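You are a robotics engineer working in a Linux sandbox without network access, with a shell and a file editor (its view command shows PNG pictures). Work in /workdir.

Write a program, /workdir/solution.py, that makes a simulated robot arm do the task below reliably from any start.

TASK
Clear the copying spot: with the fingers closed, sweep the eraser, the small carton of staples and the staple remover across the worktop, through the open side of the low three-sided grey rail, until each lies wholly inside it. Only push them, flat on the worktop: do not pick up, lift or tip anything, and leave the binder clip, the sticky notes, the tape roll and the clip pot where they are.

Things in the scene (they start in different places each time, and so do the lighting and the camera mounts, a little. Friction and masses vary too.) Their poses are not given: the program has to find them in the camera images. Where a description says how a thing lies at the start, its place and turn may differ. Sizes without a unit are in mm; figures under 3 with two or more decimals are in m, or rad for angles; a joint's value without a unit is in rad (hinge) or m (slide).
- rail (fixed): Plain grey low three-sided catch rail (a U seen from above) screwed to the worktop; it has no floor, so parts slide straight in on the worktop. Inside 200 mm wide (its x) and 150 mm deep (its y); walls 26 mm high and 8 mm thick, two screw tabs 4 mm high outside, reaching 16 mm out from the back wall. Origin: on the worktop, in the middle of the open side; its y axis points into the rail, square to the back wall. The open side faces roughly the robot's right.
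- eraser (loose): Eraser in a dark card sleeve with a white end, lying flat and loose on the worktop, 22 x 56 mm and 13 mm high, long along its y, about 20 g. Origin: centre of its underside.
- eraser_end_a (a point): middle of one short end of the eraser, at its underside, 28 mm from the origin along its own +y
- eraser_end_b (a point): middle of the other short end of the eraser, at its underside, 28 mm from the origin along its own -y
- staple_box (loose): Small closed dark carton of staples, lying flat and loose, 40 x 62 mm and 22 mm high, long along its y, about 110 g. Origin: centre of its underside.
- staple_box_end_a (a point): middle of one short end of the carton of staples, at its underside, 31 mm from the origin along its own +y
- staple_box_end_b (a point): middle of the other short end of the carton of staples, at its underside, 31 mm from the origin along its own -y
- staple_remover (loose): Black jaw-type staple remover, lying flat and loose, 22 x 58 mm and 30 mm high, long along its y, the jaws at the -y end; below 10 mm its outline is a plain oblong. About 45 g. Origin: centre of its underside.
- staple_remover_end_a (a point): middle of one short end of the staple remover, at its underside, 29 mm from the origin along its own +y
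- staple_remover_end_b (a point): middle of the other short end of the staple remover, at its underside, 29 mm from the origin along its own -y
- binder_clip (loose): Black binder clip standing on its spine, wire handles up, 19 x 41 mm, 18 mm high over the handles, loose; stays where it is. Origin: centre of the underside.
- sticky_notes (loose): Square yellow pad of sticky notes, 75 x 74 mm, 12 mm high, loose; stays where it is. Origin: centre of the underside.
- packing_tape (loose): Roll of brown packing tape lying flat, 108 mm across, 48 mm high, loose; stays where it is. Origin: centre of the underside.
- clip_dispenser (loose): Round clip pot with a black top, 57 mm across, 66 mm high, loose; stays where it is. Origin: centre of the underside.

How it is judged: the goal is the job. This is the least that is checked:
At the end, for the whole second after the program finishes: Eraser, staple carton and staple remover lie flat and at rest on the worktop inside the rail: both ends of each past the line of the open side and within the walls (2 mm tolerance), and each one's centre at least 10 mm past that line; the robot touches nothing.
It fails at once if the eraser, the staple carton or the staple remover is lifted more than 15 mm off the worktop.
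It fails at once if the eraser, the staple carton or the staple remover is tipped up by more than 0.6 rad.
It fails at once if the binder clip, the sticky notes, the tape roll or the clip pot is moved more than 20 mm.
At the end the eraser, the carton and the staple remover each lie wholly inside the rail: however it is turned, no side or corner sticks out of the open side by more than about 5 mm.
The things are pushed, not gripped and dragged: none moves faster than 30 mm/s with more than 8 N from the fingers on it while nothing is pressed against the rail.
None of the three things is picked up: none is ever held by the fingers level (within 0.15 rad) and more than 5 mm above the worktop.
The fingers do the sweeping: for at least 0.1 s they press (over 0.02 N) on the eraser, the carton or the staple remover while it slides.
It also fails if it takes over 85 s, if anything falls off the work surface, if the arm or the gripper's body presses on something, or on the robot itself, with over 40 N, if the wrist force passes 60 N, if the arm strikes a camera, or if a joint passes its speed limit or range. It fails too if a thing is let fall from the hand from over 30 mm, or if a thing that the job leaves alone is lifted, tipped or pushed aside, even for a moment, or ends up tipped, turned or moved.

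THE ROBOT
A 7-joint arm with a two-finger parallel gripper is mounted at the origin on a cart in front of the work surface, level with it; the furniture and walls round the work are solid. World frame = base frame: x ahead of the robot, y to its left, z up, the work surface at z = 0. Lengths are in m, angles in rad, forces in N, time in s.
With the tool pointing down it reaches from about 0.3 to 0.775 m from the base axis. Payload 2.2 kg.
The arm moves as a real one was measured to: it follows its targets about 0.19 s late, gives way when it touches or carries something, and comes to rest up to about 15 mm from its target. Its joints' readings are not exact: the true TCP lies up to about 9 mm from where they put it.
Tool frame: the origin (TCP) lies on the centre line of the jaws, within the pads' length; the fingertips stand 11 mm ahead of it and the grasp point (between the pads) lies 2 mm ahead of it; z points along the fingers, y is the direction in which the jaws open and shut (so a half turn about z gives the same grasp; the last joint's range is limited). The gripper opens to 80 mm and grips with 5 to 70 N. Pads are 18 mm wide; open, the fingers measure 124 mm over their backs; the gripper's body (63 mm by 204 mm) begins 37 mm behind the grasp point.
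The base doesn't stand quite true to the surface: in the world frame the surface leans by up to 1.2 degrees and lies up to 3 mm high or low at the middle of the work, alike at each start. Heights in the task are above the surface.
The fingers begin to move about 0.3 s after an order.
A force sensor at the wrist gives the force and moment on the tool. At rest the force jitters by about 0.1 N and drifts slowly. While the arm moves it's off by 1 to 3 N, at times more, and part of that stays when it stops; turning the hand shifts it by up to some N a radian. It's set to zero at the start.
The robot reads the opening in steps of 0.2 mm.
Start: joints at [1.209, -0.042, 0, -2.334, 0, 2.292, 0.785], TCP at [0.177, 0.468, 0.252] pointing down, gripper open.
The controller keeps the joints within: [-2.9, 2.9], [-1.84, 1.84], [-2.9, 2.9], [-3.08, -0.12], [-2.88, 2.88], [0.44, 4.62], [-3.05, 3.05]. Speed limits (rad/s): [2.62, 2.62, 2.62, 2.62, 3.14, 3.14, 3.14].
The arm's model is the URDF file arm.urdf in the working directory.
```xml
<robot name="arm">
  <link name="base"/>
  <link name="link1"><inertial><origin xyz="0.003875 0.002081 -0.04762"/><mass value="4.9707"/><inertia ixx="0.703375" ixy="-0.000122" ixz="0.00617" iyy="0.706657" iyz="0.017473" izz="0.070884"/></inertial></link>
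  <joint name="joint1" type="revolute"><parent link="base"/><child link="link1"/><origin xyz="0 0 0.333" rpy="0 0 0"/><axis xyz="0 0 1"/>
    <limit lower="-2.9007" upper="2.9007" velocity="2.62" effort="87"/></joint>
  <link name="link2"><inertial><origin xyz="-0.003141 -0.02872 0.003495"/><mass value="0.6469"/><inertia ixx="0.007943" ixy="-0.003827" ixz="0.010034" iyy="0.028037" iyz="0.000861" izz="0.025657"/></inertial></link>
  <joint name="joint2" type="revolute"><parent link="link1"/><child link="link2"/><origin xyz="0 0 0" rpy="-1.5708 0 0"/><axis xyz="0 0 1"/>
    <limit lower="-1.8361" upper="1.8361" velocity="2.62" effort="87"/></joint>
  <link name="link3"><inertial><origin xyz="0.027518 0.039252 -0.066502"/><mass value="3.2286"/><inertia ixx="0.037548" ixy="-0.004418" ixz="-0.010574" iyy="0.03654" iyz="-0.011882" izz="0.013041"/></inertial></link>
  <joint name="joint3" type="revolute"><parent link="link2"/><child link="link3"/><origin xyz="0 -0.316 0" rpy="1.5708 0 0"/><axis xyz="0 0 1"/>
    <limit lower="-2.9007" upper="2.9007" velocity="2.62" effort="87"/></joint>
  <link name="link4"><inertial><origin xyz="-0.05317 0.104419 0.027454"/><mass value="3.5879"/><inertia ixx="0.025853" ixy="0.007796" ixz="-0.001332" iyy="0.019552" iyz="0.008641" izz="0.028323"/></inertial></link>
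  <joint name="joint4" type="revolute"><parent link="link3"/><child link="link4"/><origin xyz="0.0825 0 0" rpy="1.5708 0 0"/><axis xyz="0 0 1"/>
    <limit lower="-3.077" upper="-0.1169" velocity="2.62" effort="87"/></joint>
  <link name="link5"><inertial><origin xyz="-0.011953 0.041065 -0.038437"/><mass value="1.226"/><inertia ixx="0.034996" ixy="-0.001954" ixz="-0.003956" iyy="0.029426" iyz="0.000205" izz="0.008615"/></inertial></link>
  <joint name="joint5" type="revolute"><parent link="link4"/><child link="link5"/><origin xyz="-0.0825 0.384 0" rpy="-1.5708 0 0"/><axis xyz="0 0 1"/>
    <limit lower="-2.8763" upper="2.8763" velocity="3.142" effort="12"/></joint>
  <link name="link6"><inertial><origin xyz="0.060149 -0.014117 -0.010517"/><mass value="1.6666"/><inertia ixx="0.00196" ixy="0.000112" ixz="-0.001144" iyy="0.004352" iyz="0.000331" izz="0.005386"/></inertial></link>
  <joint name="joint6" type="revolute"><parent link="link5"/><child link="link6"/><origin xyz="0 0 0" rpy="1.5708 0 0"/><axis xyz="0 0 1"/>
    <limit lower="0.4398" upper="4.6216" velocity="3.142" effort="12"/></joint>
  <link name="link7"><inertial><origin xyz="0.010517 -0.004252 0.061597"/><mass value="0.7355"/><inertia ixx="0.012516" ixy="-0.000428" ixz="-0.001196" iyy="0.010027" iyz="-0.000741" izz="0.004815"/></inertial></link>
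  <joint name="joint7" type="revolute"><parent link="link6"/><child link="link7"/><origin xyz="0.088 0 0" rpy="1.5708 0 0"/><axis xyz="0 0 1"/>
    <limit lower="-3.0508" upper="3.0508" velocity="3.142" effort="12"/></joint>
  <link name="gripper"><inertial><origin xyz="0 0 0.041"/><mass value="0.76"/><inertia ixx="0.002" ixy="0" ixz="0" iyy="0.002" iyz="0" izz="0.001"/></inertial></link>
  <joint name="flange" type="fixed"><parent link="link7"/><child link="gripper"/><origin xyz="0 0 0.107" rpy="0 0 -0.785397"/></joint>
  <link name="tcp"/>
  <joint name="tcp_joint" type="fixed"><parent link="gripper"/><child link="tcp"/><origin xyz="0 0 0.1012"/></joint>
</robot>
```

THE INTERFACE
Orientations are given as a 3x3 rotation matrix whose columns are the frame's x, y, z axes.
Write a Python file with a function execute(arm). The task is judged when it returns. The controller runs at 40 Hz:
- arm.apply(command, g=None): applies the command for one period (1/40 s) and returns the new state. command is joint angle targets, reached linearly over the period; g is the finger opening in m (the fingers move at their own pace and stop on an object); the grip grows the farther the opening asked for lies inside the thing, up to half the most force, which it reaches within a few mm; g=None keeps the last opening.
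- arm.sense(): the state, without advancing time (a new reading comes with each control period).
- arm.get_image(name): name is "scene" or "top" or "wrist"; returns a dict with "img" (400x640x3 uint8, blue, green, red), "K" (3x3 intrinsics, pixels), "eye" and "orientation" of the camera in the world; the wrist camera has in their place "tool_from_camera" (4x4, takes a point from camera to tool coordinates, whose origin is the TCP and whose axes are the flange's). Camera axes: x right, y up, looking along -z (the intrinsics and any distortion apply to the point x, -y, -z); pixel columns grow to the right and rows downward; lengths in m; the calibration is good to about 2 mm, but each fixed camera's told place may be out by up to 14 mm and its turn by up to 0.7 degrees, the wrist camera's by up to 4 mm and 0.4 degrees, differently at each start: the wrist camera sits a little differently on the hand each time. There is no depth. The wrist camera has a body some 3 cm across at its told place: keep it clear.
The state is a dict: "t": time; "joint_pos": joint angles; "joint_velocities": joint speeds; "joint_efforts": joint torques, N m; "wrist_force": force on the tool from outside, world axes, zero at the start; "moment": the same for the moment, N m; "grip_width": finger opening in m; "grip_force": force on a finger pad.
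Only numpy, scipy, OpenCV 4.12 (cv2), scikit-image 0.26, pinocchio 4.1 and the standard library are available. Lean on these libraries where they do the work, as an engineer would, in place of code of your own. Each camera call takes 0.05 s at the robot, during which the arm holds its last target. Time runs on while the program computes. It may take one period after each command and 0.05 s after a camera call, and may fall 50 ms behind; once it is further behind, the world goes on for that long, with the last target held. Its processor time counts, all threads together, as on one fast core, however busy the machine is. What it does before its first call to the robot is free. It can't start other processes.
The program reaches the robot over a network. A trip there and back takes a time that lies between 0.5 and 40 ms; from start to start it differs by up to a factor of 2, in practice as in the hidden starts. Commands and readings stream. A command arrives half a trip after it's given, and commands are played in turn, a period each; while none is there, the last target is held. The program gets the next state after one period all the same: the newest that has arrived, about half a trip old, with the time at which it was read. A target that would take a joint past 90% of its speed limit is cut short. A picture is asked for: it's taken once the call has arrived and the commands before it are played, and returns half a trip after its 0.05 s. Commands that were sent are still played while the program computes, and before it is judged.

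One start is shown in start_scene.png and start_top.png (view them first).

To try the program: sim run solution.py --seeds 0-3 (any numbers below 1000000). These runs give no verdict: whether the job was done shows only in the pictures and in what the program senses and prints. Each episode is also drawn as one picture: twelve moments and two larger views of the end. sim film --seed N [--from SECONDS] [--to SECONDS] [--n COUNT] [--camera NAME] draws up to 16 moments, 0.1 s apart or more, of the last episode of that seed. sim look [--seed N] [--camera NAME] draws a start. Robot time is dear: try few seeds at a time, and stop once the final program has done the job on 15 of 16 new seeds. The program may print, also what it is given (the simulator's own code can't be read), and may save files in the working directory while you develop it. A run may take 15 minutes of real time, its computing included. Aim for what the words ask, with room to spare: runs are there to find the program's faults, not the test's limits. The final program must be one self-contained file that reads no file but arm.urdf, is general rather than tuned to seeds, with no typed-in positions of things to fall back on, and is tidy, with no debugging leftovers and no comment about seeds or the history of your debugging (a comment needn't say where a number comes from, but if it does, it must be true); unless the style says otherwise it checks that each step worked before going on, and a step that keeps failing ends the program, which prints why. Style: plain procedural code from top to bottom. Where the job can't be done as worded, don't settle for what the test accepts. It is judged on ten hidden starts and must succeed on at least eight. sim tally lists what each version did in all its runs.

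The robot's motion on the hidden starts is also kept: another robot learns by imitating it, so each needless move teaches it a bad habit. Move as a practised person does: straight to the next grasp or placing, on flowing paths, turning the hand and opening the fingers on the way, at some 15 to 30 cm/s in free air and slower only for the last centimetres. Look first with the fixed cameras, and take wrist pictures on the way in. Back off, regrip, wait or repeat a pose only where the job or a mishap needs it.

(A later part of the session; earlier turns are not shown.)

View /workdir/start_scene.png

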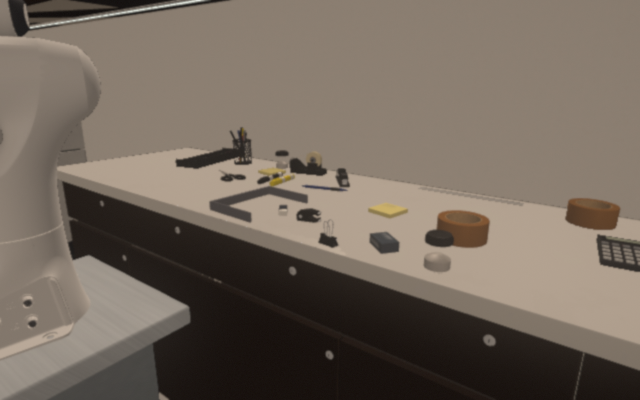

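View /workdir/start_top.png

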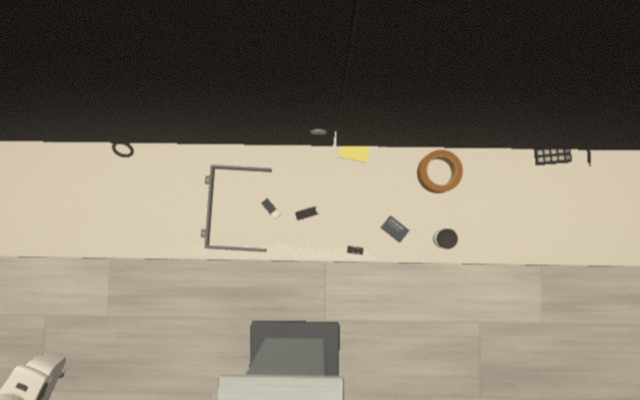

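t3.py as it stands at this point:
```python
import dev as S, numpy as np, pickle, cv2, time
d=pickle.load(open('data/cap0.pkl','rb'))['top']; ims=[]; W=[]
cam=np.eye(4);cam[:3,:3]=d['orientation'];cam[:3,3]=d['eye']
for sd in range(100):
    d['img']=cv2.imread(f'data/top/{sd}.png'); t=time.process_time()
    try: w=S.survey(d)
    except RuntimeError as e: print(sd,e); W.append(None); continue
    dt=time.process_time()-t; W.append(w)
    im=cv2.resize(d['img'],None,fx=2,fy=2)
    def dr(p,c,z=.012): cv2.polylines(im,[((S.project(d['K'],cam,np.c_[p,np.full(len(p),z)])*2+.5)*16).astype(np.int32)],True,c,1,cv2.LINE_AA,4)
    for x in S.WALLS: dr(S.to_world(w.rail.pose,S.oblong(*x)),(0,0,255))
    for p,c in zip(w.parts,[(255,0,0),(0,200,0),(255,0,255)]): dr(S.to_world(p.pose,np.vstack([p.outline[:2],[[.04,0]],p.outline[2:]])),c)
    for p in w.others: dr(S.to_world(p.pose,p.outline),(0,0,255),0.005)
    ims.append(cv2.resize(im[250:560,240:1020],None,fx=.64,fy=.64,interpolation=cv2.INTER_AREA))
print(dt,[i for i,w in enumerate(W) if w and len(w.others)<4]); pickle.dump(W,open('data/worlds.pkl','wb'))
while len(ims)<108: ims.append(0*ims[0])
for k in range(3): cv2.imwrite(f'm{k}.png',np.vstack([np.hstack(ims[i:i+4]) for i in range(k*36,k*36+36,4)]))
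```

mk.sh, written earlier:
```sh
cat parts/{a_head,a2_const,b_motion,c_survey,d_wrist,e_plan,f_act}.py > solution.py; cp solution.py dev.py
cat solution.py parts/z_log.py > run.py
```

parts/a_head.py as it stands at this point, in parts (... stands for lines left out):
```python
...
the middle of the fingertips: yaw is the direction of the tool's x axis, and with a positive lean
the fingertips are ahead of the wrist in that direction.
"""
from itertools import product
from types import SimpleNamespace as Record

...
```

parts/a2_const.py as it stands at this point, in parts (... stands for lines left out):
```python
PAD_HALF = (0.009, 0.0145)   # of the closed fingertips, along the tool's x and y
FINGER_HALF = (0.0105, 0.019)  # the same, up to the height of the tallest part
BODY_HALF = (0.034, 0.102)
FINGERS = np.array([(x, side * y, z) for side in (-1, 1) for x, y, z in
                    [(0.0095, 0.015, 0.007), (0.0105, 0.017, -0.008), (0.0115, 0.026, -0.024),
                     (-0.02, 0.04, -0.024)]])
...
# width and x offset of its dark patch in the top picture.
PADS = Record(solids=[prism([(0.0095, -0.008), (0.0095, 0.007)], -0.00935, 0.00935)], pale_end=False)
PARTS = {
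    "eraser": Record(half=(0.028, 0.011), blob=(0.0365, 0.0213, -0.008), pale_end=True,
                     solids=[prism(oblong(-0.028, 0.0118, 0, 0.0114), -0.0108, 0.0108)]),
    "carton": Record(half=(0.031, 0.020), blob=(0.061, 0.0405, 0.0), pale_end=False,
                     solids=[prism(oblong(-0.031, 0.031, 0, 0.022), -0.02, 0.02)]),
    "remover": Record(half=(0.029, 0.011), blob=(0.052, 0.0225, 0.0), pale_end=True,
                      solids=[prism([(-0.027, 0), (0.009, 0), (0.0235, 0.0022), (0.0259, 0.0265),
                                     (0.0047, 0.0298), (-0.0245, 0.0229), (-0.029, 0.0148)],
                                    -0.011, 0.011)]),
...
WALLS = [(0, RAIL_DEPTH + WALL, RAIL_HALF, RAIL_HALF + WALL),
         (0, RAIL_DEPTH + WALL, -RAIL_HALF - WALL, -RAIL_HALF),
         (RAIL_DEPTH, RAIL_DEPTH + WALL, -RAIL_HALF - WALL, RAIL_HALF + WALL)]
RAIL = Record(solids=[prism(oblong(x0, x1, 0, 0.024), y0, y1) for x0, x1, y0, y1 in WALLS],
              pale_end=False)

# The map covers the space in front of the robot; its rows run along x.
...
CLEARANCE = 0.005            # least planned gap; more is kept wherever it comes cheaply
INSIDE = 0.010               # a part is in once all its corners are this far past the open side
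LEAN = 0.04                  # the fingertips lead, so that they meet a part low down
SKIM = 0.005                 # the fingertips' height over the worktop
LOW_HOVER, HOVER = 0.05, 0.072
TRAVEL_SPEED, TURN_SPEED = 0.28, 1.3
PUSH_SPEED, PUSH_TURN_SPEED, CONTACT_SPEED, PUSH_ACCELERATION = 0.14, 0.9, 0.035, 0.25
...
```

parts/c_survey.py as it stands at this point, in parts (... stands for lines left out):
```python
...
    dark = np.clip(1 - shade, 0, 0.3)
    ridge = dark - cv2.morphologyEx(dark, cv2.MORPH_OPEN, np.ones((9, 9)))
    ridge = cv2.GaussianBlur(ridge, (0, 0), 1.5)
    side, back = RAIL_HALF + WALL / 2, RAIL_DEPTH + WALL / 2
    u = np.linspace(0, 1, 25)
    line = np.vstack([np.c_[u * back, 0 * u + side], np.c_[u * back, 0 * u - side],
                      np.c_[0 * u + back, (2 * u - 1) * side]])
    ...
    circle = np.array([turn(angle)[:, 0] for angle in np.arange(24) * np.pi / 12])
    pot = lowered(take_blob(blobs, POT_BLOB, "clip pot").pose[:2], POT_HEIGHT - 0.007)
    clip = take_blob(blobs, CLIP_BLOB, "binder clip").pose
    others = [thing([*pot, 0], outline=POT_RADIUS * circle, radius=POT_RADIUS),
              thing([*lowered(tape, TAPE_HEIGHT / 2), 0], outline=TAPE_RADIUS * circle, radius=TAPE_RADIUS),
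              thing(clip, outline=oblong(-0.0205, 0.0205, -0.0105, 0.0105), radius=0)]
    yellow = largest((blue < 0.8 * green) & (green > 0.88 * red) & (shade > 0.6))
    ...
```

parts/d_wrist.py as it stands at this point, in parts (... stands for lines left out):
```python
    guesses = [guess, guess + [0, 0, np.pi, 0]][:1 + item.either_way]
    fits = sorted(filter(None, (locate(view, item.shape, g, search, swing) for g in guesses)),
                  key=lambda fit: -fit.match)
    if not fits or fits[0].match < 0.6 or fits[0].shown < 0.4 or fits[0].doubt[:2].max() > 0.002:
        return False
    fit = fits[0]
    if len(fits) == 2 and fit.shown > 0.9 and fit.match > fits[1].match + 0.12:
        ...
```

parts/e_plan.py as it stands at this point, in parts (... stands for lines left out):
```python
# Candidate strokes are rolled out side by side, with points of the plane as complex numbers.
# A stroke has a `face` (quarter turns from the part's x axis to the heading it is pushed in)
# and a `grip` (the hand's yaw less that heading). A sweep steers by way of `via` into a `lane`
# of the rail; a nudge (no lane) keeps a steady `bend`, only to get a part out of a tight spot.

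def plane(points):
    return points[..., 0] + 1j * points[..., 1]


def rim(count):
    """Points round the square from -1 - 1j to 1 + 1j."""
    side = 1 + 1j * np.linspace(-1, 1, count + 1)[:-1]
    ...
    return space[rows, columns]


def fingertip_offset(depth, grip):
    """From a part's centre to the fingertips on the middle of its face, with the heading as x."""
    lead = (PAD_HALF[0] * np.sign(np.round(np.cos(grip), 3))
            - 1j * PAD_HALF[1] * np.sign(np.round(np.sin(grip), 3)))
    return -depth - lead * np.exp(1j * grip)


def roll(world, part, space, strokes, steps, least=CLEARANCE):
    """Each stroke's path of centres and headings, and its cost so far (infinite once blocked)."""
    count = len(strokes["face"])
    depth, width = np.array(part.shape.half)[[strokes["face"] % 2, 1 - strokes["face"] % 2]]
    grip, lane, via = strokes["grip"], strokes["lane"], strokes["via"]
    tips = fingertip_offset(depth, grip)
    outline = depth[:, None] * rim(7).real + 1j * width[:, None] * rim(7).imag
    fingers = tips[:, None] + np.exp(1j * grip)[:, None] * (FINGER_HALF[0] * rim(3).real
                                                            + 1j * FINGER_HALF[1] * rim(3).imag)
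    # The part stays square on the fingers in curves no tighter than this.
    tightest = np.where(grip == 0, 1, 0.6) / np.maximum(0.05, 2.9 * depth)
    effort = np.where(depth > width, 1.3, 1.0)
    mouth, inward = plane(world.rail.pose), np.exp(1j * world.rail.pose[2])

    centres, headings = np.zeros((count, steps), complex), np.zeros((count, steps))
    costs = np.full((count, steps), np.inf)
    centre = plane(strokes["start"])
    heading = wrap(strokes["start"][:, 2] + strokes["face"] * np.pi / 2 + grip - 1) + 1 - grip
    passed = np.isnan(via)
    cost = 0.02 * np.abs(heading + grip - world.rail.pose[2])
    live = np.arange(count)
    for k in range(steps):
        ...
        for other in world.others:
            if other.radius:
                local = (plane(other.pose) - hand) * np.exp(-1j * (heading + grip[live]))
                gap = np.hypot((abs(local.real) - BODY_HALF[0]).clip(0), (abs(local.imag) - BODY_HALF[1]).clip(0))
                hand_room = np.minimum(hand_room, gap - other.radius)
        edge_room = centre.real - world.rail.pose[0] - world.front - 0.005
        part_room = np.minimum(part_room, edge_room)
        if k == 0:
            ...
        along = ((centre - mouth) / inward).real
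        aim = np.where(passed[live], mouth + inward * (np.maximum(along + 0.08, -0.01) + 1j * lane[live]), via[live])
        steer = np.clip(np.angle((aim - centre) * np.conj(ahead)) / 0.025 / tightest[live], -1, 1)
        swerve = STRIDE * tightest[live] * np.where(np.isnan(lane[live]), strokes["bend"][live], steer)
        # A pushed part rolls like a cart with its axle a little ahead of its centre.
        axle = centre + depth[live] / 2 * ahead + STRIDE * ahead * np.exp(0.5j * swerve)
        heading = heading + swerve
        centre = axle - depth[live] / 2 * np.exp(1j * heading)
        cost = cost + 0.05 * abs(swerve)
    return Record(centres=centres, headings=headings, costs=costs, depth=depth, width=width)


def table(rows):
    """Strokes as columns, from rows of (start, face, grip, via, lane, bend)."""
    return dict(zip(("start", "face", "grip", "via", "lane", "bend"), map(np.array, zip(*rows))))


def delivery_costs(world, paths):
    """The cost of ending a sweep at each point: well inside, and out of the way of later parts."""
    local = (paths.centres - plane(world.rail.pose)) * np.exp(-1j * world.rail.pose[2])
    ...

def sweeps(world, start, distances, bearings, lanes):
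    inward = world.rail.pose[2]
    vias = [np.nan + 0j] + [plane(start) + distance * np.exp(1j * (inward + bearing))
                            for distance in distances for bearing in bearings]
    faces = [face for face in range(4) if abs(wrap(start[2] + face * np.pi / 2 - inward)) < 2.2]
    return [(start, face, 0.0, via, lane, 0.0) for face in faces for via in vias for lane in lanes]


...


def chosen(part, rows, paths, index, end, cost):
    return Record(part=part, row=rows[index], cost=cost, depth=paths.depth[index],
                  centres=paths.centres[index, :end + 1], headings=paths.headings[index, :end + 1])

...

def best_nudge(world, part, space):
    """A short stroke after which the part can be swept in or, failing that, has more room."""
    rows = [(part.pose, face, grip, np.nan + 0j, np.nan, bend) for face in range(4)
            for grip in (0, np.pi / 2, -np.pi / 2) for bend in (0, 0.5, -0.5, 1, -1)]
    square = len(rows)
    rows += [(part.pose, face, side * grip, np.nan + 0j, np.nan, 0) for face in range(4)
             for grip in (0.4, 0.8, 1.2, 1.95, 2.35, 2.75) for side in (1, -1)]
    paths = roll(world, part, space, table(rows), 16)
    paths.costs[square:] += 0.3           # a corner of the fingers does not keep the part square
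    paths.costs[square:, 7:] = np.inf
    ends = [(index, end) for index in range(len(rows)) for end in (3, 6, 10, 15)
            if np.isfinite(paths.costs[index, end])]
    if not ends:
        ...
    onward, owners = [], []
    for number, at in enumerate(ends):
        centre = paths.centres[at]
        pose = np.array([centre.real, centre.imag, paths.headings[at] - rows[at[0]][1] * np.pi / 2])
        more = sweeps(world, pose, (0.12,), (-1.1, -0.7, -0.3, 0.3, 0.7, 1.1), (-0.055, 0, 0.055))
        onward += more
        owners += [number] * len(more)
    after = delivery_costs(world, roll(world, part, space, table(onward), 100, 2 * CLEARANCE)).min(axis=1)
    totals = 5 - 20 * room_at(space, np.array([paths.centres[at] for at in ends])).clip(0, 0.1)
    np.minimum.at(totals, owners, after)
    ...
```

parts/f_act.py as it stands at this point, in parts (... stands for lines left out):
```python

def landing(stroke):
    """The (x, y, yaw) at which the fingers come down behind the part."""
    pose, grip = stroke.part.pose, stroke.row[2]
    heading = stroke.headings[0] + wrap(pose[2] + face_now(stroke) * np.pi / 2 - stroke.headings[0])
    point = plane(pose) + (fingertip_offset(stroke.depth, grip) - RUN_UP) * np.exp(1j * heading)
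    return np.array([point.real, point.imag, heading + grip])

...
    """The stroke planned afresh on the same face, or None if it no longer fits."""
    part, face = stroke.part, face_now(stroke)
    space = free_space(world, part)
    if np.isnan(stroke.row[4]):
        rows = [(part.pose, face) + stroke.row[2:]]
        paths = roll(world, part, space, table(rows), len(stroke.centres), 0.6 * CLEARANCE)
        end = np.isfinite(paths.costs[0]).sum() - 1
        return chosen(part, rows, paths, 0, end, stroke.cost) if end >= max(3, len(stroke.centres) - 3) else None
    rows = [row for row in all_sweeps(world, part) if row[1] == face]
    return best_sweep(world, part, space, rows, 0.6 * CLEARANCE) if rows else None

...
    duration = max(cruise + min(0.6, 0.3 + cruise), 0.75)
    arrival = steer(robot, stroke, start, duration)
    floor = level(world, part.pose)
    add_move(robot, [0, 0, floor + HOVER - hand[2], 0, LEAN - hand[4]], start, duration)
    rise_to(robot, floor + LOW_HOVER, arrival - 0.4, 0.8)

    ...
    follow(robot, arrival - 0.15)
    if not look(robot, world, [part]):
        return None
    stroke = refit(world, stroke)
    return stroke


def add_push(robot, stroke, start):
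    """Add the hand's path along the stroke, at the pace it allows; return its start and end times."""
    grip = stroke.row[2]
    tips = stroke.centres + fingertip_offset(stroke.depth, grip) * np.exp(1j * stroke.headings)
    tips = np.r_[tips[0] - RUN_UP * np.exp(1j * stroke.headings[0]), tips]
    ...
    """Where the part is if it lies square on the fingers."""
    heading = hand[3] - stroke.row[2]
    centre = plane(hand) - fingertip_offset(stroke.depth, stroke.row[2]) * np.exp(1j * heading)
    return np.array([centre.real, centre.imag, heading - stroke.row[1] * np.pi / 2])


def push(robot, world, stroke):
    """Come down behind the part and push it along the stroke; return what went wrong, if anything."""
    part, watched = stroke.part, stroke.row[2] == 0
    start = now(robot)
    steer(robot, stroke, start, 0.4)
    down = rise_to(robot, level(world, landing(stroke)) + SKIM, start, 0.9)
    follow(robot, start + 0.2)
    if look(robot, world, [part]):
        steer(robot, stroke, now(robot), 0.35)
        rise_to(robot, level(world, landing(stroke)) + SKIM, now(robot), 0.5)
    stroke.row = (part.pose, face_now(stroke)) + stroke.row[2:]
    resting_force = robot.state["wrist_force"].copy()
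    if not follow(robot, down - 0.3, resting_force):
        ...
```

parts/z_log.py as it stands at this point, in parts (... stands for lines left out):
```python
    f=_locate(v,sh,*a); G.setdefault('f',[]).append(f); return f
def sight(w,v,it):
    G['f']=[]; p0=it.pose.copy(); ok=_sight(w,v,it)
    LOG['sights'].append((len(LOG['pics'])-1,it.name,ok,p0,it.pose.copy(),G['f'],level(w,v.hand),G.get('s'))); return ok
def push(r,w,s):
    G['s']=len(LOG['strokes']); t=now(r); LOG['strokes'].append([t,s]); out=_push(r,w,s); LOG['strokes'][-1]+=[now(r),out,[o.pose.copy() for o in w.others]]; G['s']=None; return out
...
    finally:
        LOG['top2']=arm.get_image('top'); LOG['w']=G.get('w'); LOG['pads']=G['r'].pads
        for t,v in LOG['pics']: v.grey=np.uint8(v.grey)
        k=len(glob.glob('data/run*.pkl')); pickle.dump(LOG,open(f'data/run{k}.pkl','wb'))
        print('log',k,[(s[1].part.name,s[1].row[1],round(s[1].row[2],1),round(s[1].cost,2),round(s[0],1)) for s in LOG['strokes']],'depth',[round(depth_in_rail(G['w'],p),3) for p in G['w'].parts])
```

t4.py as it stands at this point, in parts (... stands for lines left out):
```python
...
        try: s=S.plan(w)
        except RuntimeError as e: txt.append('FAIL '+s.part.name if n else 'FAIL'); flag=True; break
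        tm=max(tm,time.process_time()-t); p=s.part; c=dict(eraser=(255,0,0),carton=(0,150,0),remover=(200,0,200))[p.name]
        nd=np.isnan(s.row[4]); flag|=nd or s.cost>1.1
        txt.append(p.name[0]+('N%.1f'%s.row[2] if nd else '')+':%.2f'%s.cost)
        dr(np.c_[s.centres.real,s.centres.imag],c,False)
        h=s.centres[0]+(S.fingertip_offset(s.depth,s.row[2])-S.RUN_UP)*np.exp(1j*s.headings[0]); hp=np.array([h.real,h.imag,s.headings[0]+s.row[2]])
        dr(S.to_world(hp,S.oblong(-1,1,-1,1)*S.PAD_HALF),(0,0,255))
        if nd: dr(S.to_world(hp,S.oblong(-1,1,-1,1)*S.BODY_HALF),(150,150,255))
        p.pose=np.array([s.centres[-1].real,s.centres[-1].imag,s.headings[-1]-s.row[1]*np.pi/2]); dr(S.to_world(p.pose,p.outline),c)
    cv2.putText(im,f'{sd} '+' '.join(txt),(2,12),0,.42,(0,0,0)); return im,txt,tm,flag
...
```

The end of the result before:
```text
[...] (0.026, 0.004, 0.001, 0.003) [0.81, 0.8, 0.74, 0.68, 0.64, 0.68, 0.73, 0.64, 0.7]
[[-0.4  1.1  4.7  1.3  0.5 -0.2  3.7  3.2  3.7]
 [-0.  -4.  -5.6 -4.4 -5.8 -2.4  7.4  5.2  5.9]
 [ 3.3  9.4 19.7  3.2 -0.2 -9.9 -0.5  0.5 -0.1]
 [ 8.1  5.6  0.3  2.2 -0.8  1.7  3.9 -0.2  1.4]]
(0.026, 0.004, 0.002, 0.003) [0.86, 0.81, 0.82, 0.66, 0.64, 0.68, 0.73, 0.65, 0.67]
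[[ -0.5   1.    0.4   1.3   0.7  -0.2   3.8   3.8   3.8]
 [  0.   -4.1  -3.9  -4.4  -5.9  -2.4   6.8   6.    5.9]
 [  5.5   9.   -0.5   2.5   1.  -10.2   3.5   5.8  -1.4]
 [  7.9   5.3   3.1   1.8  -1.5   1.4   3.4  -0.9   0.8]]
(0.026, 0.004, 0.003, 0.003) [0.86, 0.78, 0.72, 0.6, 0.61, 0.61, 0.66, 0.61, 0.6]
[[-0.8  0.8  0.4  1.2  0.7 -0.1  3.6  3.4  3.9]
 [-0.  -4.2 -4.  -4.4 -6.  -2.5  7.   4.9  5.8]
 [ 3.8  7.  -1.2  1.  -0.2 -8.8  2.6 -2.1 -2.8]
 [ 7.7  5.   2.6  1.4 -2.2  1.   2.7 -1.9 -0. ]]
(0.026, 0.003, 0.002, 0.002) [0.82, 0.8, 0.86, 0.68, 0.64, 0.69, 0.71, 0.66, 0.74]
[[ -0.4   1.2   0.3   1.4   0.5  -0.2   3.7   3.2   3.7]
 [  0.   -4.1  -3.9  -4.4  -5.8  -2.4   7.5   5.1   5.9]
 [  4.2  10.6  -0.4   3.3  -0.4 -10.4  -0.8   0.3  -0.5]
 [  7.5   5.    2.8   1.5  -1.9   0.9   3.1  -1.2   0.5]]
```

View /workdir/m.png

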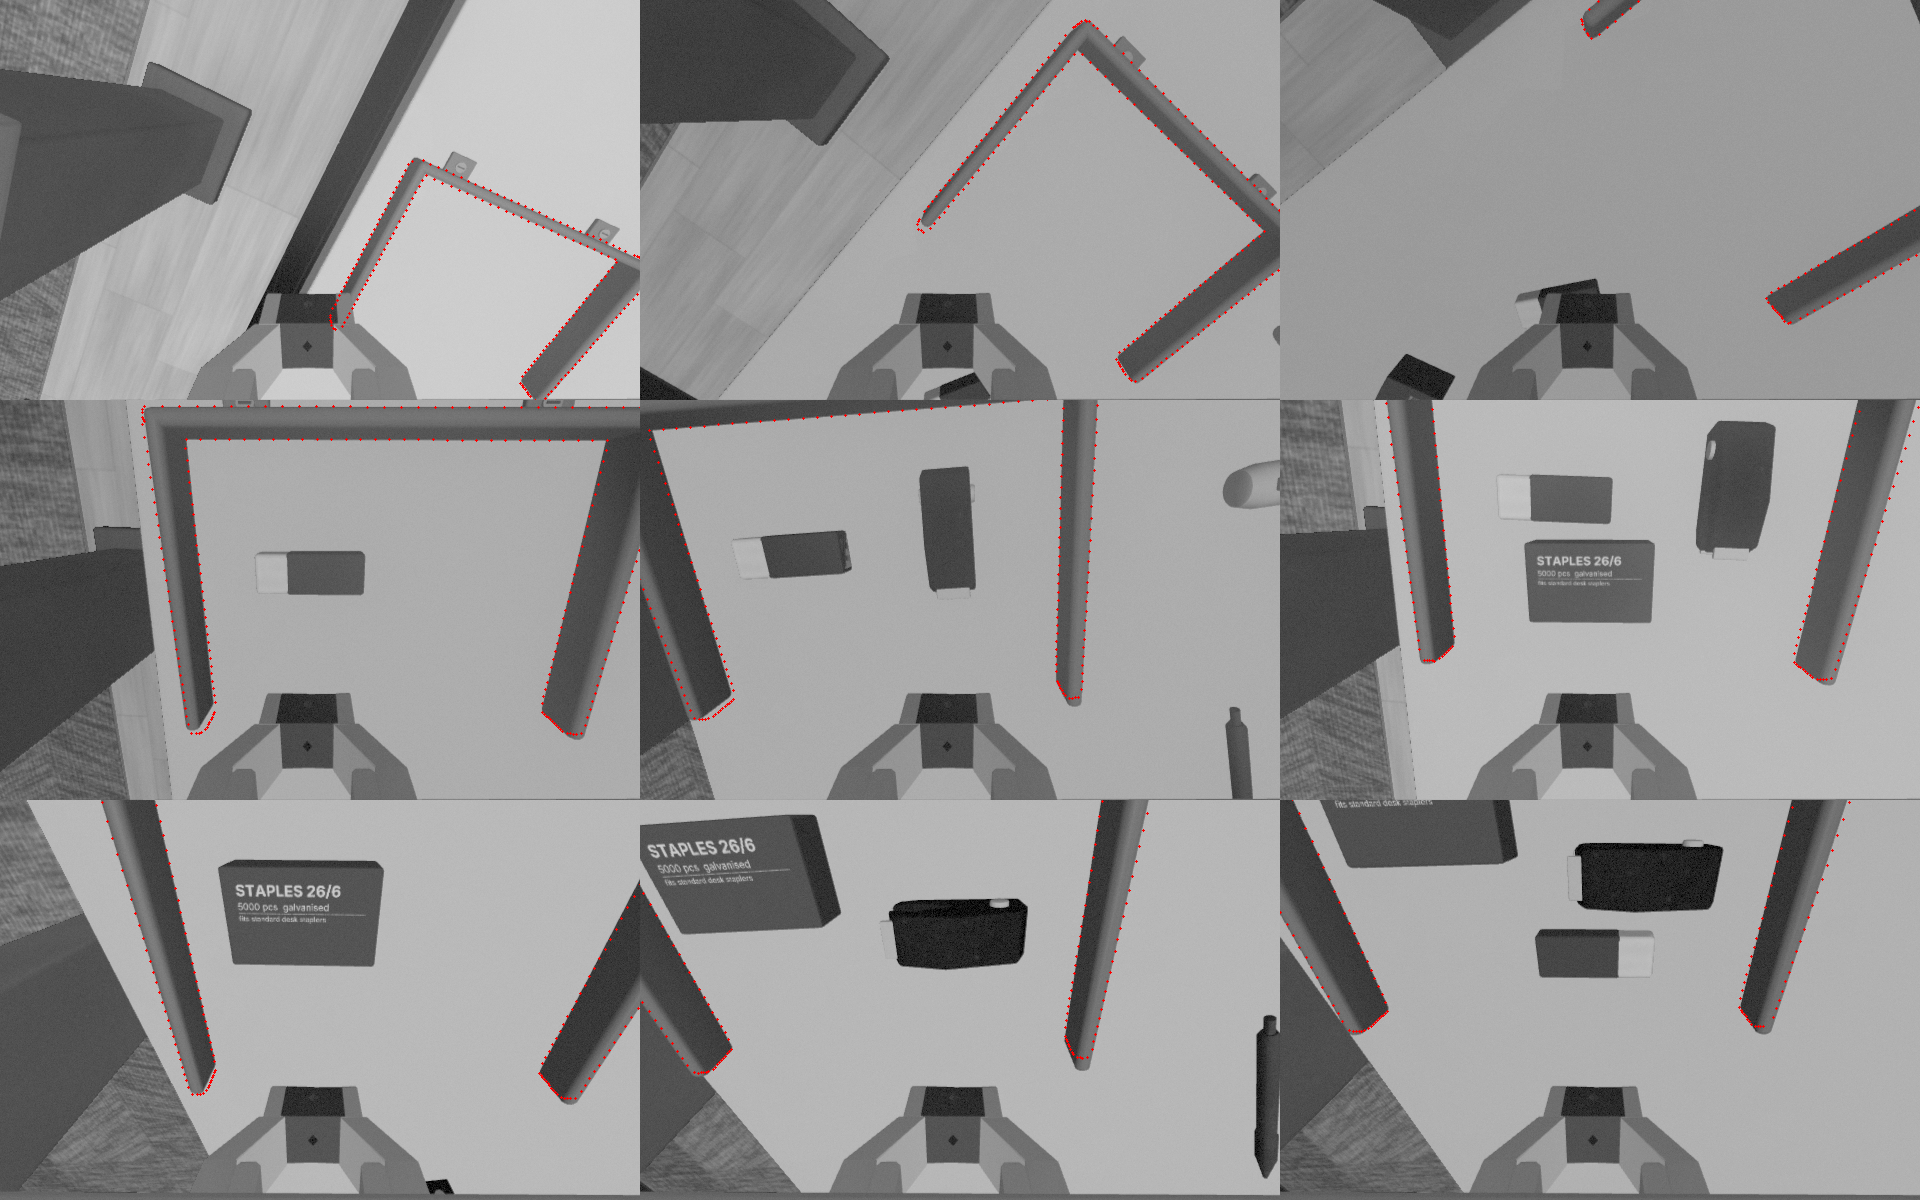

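```bash
cd /workdir; python3 - <<'E'
def ed(f,*pairs):
    s=open(f).read()
    for a,b in pairs:
        assert a in s,(f,a); s=s.replace(a,b)
    open(f,'w').write(s)
ed('parts/a_head.py',("from itertools import","from collections import namedtuple\nfrom itertools import"))
ed('parts/a2_const.py',
("BODY_HALF = (0.034, 0.102)\n","BODY_HALF = (0.020, 0.103)   # of the lowest 20 mm of the gripper's body, which tapers\nBODY_HEIGHT = 0.045          # of its underside over the fingertips\nCAMERA_AHEAD, CAMERA_RADIUS = 0.09, 0.018\n"),
('''RAIL = Record(solids=[prism(oblong(x0, x1, 0, 0.024), y0, y1) for x0, x1, y0, y1 in WALLS],
              pale_end=False)''','''RAIL = Record(pale_end=False, solids=[
    np.array([(x, y, z) for z, cut in ((0, 0.0015), (0.0015, 0), (0.023, 0), (0.0257, 0.002))
              for x, y in oblong(x0 + cut, x1 - cut, y0 + cut, y1 - cut)]) for x0, x1, y0, y1 in WALLS])'''),
("pale_end=True,\n                     solids=[prism(oblong(-0.028","pale_end=True, stooped_skim=0.008,\n                     solids=[prism(oblong(-0.028"),
("0.0), pale_end=False,\n","0.0), pale_end=False, stooped_skim=0.015,\n"),
("0.0), pale_end=True,\n","0.0), pale_end=True, stooped_skim=0.015,\n"),
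("""SKIM = 0.005                 # the fingertips' height over the worktop
""","""SKIM = 0.0055                # the fingertips' height over the worktop
STOOP = -0.22                # the lean that keeps the gripper's body off tall things behind it
"""))
ed('parts/c_survey.py',("    side, back = RAIL_HALF + WALL / 2, RAIL_DEPTH + WALL / 2\n","    side, back = RAIL_HALF + WALL / 2, RAIL_DEPTH   # the back wall is darkest on its inner face\n"),
("radius=POT_RADIUS)","radius=POT_RADIUS, height=POT_HEIGHT)"),("radius=TAPE_RADIUS)","radius=TAPE_RADIUS,\n                    height=TAPE_HEIGHT)"))
ed('parts/d_wrist.py',("""    if not fits or fits[0].match < 0.6 or fits[0].shown < 0.4 or fits[0].doubt[:2].max() > 0.002:
""","""    match, shown = (0.5, 0.25) if item is world.rail else (0.55, 0.45)
    if not fits or fits[0].match < match or fits[0].shown < shown or fits[0].doubt[:2].max() > 0.002:
"""))
ed('parts/e_plan.py',
("""only to get a part out of a tight spot.
""","""only to get a part out of a tight spot.
# Near the clip pot or the tape roll the hand may be `stooped`: higher, and leaning over the part.

Recipe = namedtuple("Recipe", "start face grip via lane bend stooped")
NOWHERE = complex(np.nan, np.nan)

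"""),
("def fingertip_offset(depth, grip):","def fingertip_offset(depth, grip, stooped):"),
("(PAD_HALF[0] * np.sign(np.round(np.cos(grip), 3))","(PAD_HALF[0] * np.sign(np.round(np.cos(grip), 3)) + 0.002 * stooped"),
("def roll(world, part, space, strokes, steps, least=CLEARANCE):","def roll(world, part, space, recipes, steps, least=CLEARANCE):"),
("""    count = len(strokes["face"])
    depth, width = np.array(part.shape.half)[[strokes["face"] % 2, 1 - strokes["face"] % 2]]
    grip, lane, via = strokes["grip"], strokes["lane"], strokes["via"]
    tips = fingertip_offset(depth, grip)
""","""    count = len(recipes)
    start, face, grip, via, lane, bend, stooped = map(np.array, zip(*recipes))
    depth, width = np.array(part.shape.half)[[face % 2, 1 - face % 2]]
    tips = fingertip_offset(depth, grip, stooped)
    body_ahead = -0.05 * np.where(stooped, STOOP, LEAN)
    headroom = BODY_HEIGHT + np.where(stooped, part.shape.stooped_skim, SKIM) - 0.01
"""),
('plane(strokes["start"])','plane(start)'),('strokes["start"][:, 2] + strokes["face"]','start[:, 2] + face'),('strokes["bend"]','bend'),
("world.rail.pose[2])\n    live","world.rail.pose[2]) + 0.08 * stooped\n    live"),
("""                gap = np.hypot((abs(local.real) - BODY_HALF[0]).clip(0), (abs(local.imag) - BODY_HALF[1]).clip(0))
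                hand_room = np.minimum(hand_room, gap - other.radius)
""","""                gap = np.hypot((abs(local.real - body_ahead[live]) - BODY_HALF[0]).clip(0),
                               (abs(local.imag) - BODY_HALF[1]).clip(0))
                gap = np.minimum(gap, abs(local - CAMERA_AHEAD) - CAMERA_RADIUS) - other.radius
                hand_room = np.where(headroom[live] > other.height, hand_room, np.minimum(hand_room, gap))
"""),
('''def table(rows):
    """Strokes as columns, from rows of (start, face, grip, via, lane, bend)."""
    return dict(zip(("start", "face", "grip", "via", "lane", "bend"), map(np.array, zip(*rows))))


''','''def postures(world, pose):
    hemmed_in = any(other.radius and np.linalg.norm(other.pose[:2] - pose[:2]) < other.radius + 0.15
                    for other in world.others)
    return (False, True) if hemmed_in else (False,)


'''),
("[np.nan + 0j] +","[NOWHERE] +"),
("    return [(start, face, 0.0, via, lane, 0.0) for face in faces for via in vias for lane in lanes]","    return [Recipe(start, face, 0.0, via, lane, 0.0, stooped)\n            for face, via, lane, stooped in product(faces, vias, lanes, postures(world, start))]"),
("table(rows)","rows"),("table(onward)","onward"),("row=rows[index]","recipe=rows[index]"),
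("""    rows = [(part.pose, face, grip, np.nan + 0j, np.nan, bend) for face in range(4)
            for grip in (0, np.pi / 2, -np.pi / 2) for bend in (0, 0.5, -0.5, 1, -1)]
    square = len(rows)
    rows += [(part.pose, face, side * grip, np.nan + 0j, np.nan, 0) for face in range(4)
             for grip in (0.4, 0.8, 1.2, 1.95, 2.35, 2.75) for side in (1, -1)]
    paths = roll(world, part, space, rows, 16)
    paths.costs[square:] += 0.3           # a corner of the fingers does not keep the part square
    paths.costs[square:, 7:] = np.inf
""","""    ways = list(product((0, np.pi / 2, -np.pi / 2), (0, 0.5, -0.5, 1, -1)))
    ways += [(side * grip, 0) for grip in (0.4, 0.8, 1.2, 1.95, 2.35) for side in (1, -1)]
    rows = [Recipe(part.pose, face, grip, NOWHERE, np.nan, bend, stooped)
            for face, (grip, bend), stooped in product(range(4), ways, postures(world, part.pose))]
    paths = roll(world, part, space, rows, 16)
    # A corner of the fingers does not keep a part square, so it serves for a short way only.
    cornered = np.array([abs(np.sin(2 * row.grip)) > 0.1 for row in rows])
    paths.costs[cornered] += 0.3
    paths.costs[cornered, 7:] = np.inf
"""),("rows[at[0]][1]","rows[at[0]].face"),("100, 2 * CLEARANCE)","100, CLEARANCE + 0.002)"),("[:70]","[:120]"),
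)
ed('parts/f_act.py',("stroke.row[2]","stroke.recipe.grip"),("stroke.row[4]","stroke.recipe.lane"),("stroke.row[1]","stroke.recipe.face"),
("[(part.pose, face) + stroke.row[2:]]","[stroke.recipe._replace(start=part.pose, face=face)]"),("table(rows)","rows"),
("if row[1] == face]","if (row.face, row.stooped) == (face, stroke.recipe.stooped)]"),
("    stroke.row = (part.pose, face_now(stroke)) + stroke.row[2:]","    stroke.recipe = stroke.recipe._replace(face=face_now(stroke))"),
("fingertip_offset(stroke.depth, grip)","stroke.tips"),("fingertip_offset(stroke.depth, stroke.recipe.grip)","stroke.tips"),
("    grip = stroke.recipe.grip\n    tips","    tips"),
("+ SKIM","+ skim"),("    start = now(robot)\n    steer(robot, stroke, start, 0.4)","    skim = part.shape.stooped_skim if stroke.recipe.stooped else SKIM\n    start = now(robot)\n    steer(robot, stroke, start, 0.4)"),
("    add_move(robot, [0, 0, floor + HOVER - hand[2], 0, LEAN - hand[4]]","    lean = STOOP if stroke.recipe.stooped else LEAN\n    add_move(robot, [0, 0, floor + HOVER - hand[2], 0, lean - hand[4]]"),
("    stroke = refit(world, stroke)\n    return stroke","    return refit(world, stroke)"))
ed('parts/e_plan.py',("""    return Record(part=part, recipe=rows[index], cost=cost, depth=paths.depth[index],""","""    return Record(part=part, recipe=rows[index], cost=cost, tips=paths.tips[index],"""),("depth=depth, width=width)","depth=depth, width=width, tips=tips)"))
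ed('parts/z_log.py',("s[1].row[1],round(s[1].row[2],1),round(s[1].cost,2)","s[1].recipe.face,'N'*int(np.isnan(s[1].recipe.lane))+'S'*s[1].recipe.stooped,round(s[1].recipe.grip,1),round(float(s[1].cost),2)"),("[round(depth_in_rail(G['w'],p),3)","[round(float(depth_in_rail(G['w'],p)),3)"),("G['f'],level","list(G['f']),level"),("k=len(glob","for s in LOG['strokes']: s[1].recipe=tuple(s[1].recipe)\n        k=len(glob"))
s=open('parts/z_log.py').read().split('\n'); i=[n for n,l in enumerate(s) if "print('log'" in l][0]; pl=s.pop(i).replace("'log',k,","'log',len(glob.glob('data/run*.pkl')),"); s.insert(i-2,pl); open('parts/z_log.py','w').write('\n'.join(s))
ed('t4.py',("s.row[4]","s.recipe.lane"),("S.fingertip_offset(s.depth,s.row[2])","s.tips"),("s.row[2]","s.recipe.grip"),("s.row[1]","s.recipe.face"),("p.name[0]+","p.name[0]+'S'*s.recipe.stooped+"),("flag|=nd or","flag|=nd or s.recipe.stooped or"),("if nd: dr(S.to_world(hp,S.oblong(-1,1,-1,1)*S.BODY_HALF)","if nd or s.recipe.stooped: dr(S.to_world(hp,S.oblong(-1,1,-1,1)*S.BODY_HALF+[.011*s.recipe.stooped,0])"))
E
bash mk.sh; python3 t3.py; OMP_NUM_THREADS=1 python3 t4.py
```

View /workdir/m.png

```text
0.1268365609999993 []
0 ['e:0.36', 'c:0.54', 'rS:1.13'] 0.12
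2 ['r:0.20', 'e:0.29', 'cN1.6:0.90', 'cS:0.53'] 0.56
3 ['c:0.21', 'r:0.21', 'eN1.6:0.68', 'e:0.24'] 0.52
4 ['r:0.27', 'e:0.37', 'cN0.0:0.96', 'c:0.51'] 0.39
7 ['c:0.39', 'r:0.38', 'eS:0.61'] 0.08
9 ['c:0.23', 'e:0.32', 'rS:0.56'] 0.07
16 ['r:0.30', 'e:0.47', 'cS:0.78'] 0.07
20 ['e:0.18', 'r:0.27', 'cN1.6:0.98', 'c:0.45'] 0.56
23 ['c:0.32', 'r:0.36', 'eN1.6:0.98', 'e:0.44'] 0.33
24 ['c:0.23', 'e:0.30', 'rSN1.6:1.07', 'rS:0.63'] 0.27
26 ['c:0.45', 'r:0.44', 'eN1.6:1.03', 'e:0.55'] 0.13
30 ['e:0.19', 'c:0.35', 'rS:0.54'] 0.06
31 ['c:0.19', 'r:0.40', 'eSN0.4:1.55', 'eS:0.69'] 0.14
35 ['c:0.30', 'e:0.50', 'rS:0.80'] 0.08
38 ['e:0.12', 'r:0.34', 'cS:0.48'] 0.06
39 ['r:0.24', 'e:0.38', 'cS:0.77'] 0.07
40 ['c:0.41', 'e:0.34', 'rSN0.0:1.03', 'r:0.49'] 0.32
45 ['e:0.43', 'r:0.52', 'cN1.6:1.09', 'cS:0.64'] 0.19
46 ['e:0.28', 'c:0.44', 'rN-1.6:0.86', 'r:0.49'] 0.19
47 ['r:0.31', 'e:0.41', 'cN1.6:1.04', 'cS:0.66'] 0.21
55 ['r:0.26', 'c:0.54', 'eSN-1.6:1.14', 'e:0.59'] 0.22
56 ['e:0.30', 'r:0.30', 'cSN-1.6:1.10', 'c:0.48'] 0.41
60 ['r:0.33', 'c:0.21', 'eN1.6:0.84', 'e:0.39'] 0.17
62 ['e:0.25', 'r:0.47', 'cS:0.59'] 0.07
63 ['e:0.23', 'c:0.44', 'rN1.6:1.00', 'r:0.52'] 0.16
66 ['e:0.35', 'r:0.39', 'cSN1.6:1.35', 'cS:0.69'] 0.12
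67 ['e:0.13', 'r:0.32', 'cS:0.47'] 0.05
68 ['e:0.36', 'c:0.35', 'rS:0.71'] 0.05
72 ['e:0.27', 'r:0.45', 'cS:0.70'] 0.07
77 ['c:0.33', 'r:0.34', 'eN1.6:4.77', 'eSN2.4:5.59', 'eSN1.6:5.14', 'eSN1.6:4.99', 'eN1.6:4.89', 'FAIL eraser'] 0.06
78 ['e:0.27', 'c:0.31', 'rS:0.63'] 0.08
79 ['c:0.41', 'e:0.42', 'rSN-1.6:0.97', 'r:0.43'] 0.14
82 ['c:0.39', 'e:0.49', 'rS:0.76'] 0.08
85 ['e:0.41', 'c:0.48', 'rS:0.61'] 0.07
86 ['e:0.37', 'r:0.51', 'cS:0.62'] 0.06
90 ['r:0.29', 'e:0.28', 'cS:0.71'] 0.07
94 ['e:0.25', 'c:0.28', 'rN1.6:1.16', 'r:0.72'] 0.49
95 ['e:0.36', 'r:0.27', 'cS:0.78'] 0.08
99 ['r:0.27', 'e:0.29', 'cS:0.77'] 0.05
[0.06780241 0.21200365 0.56398629]
```

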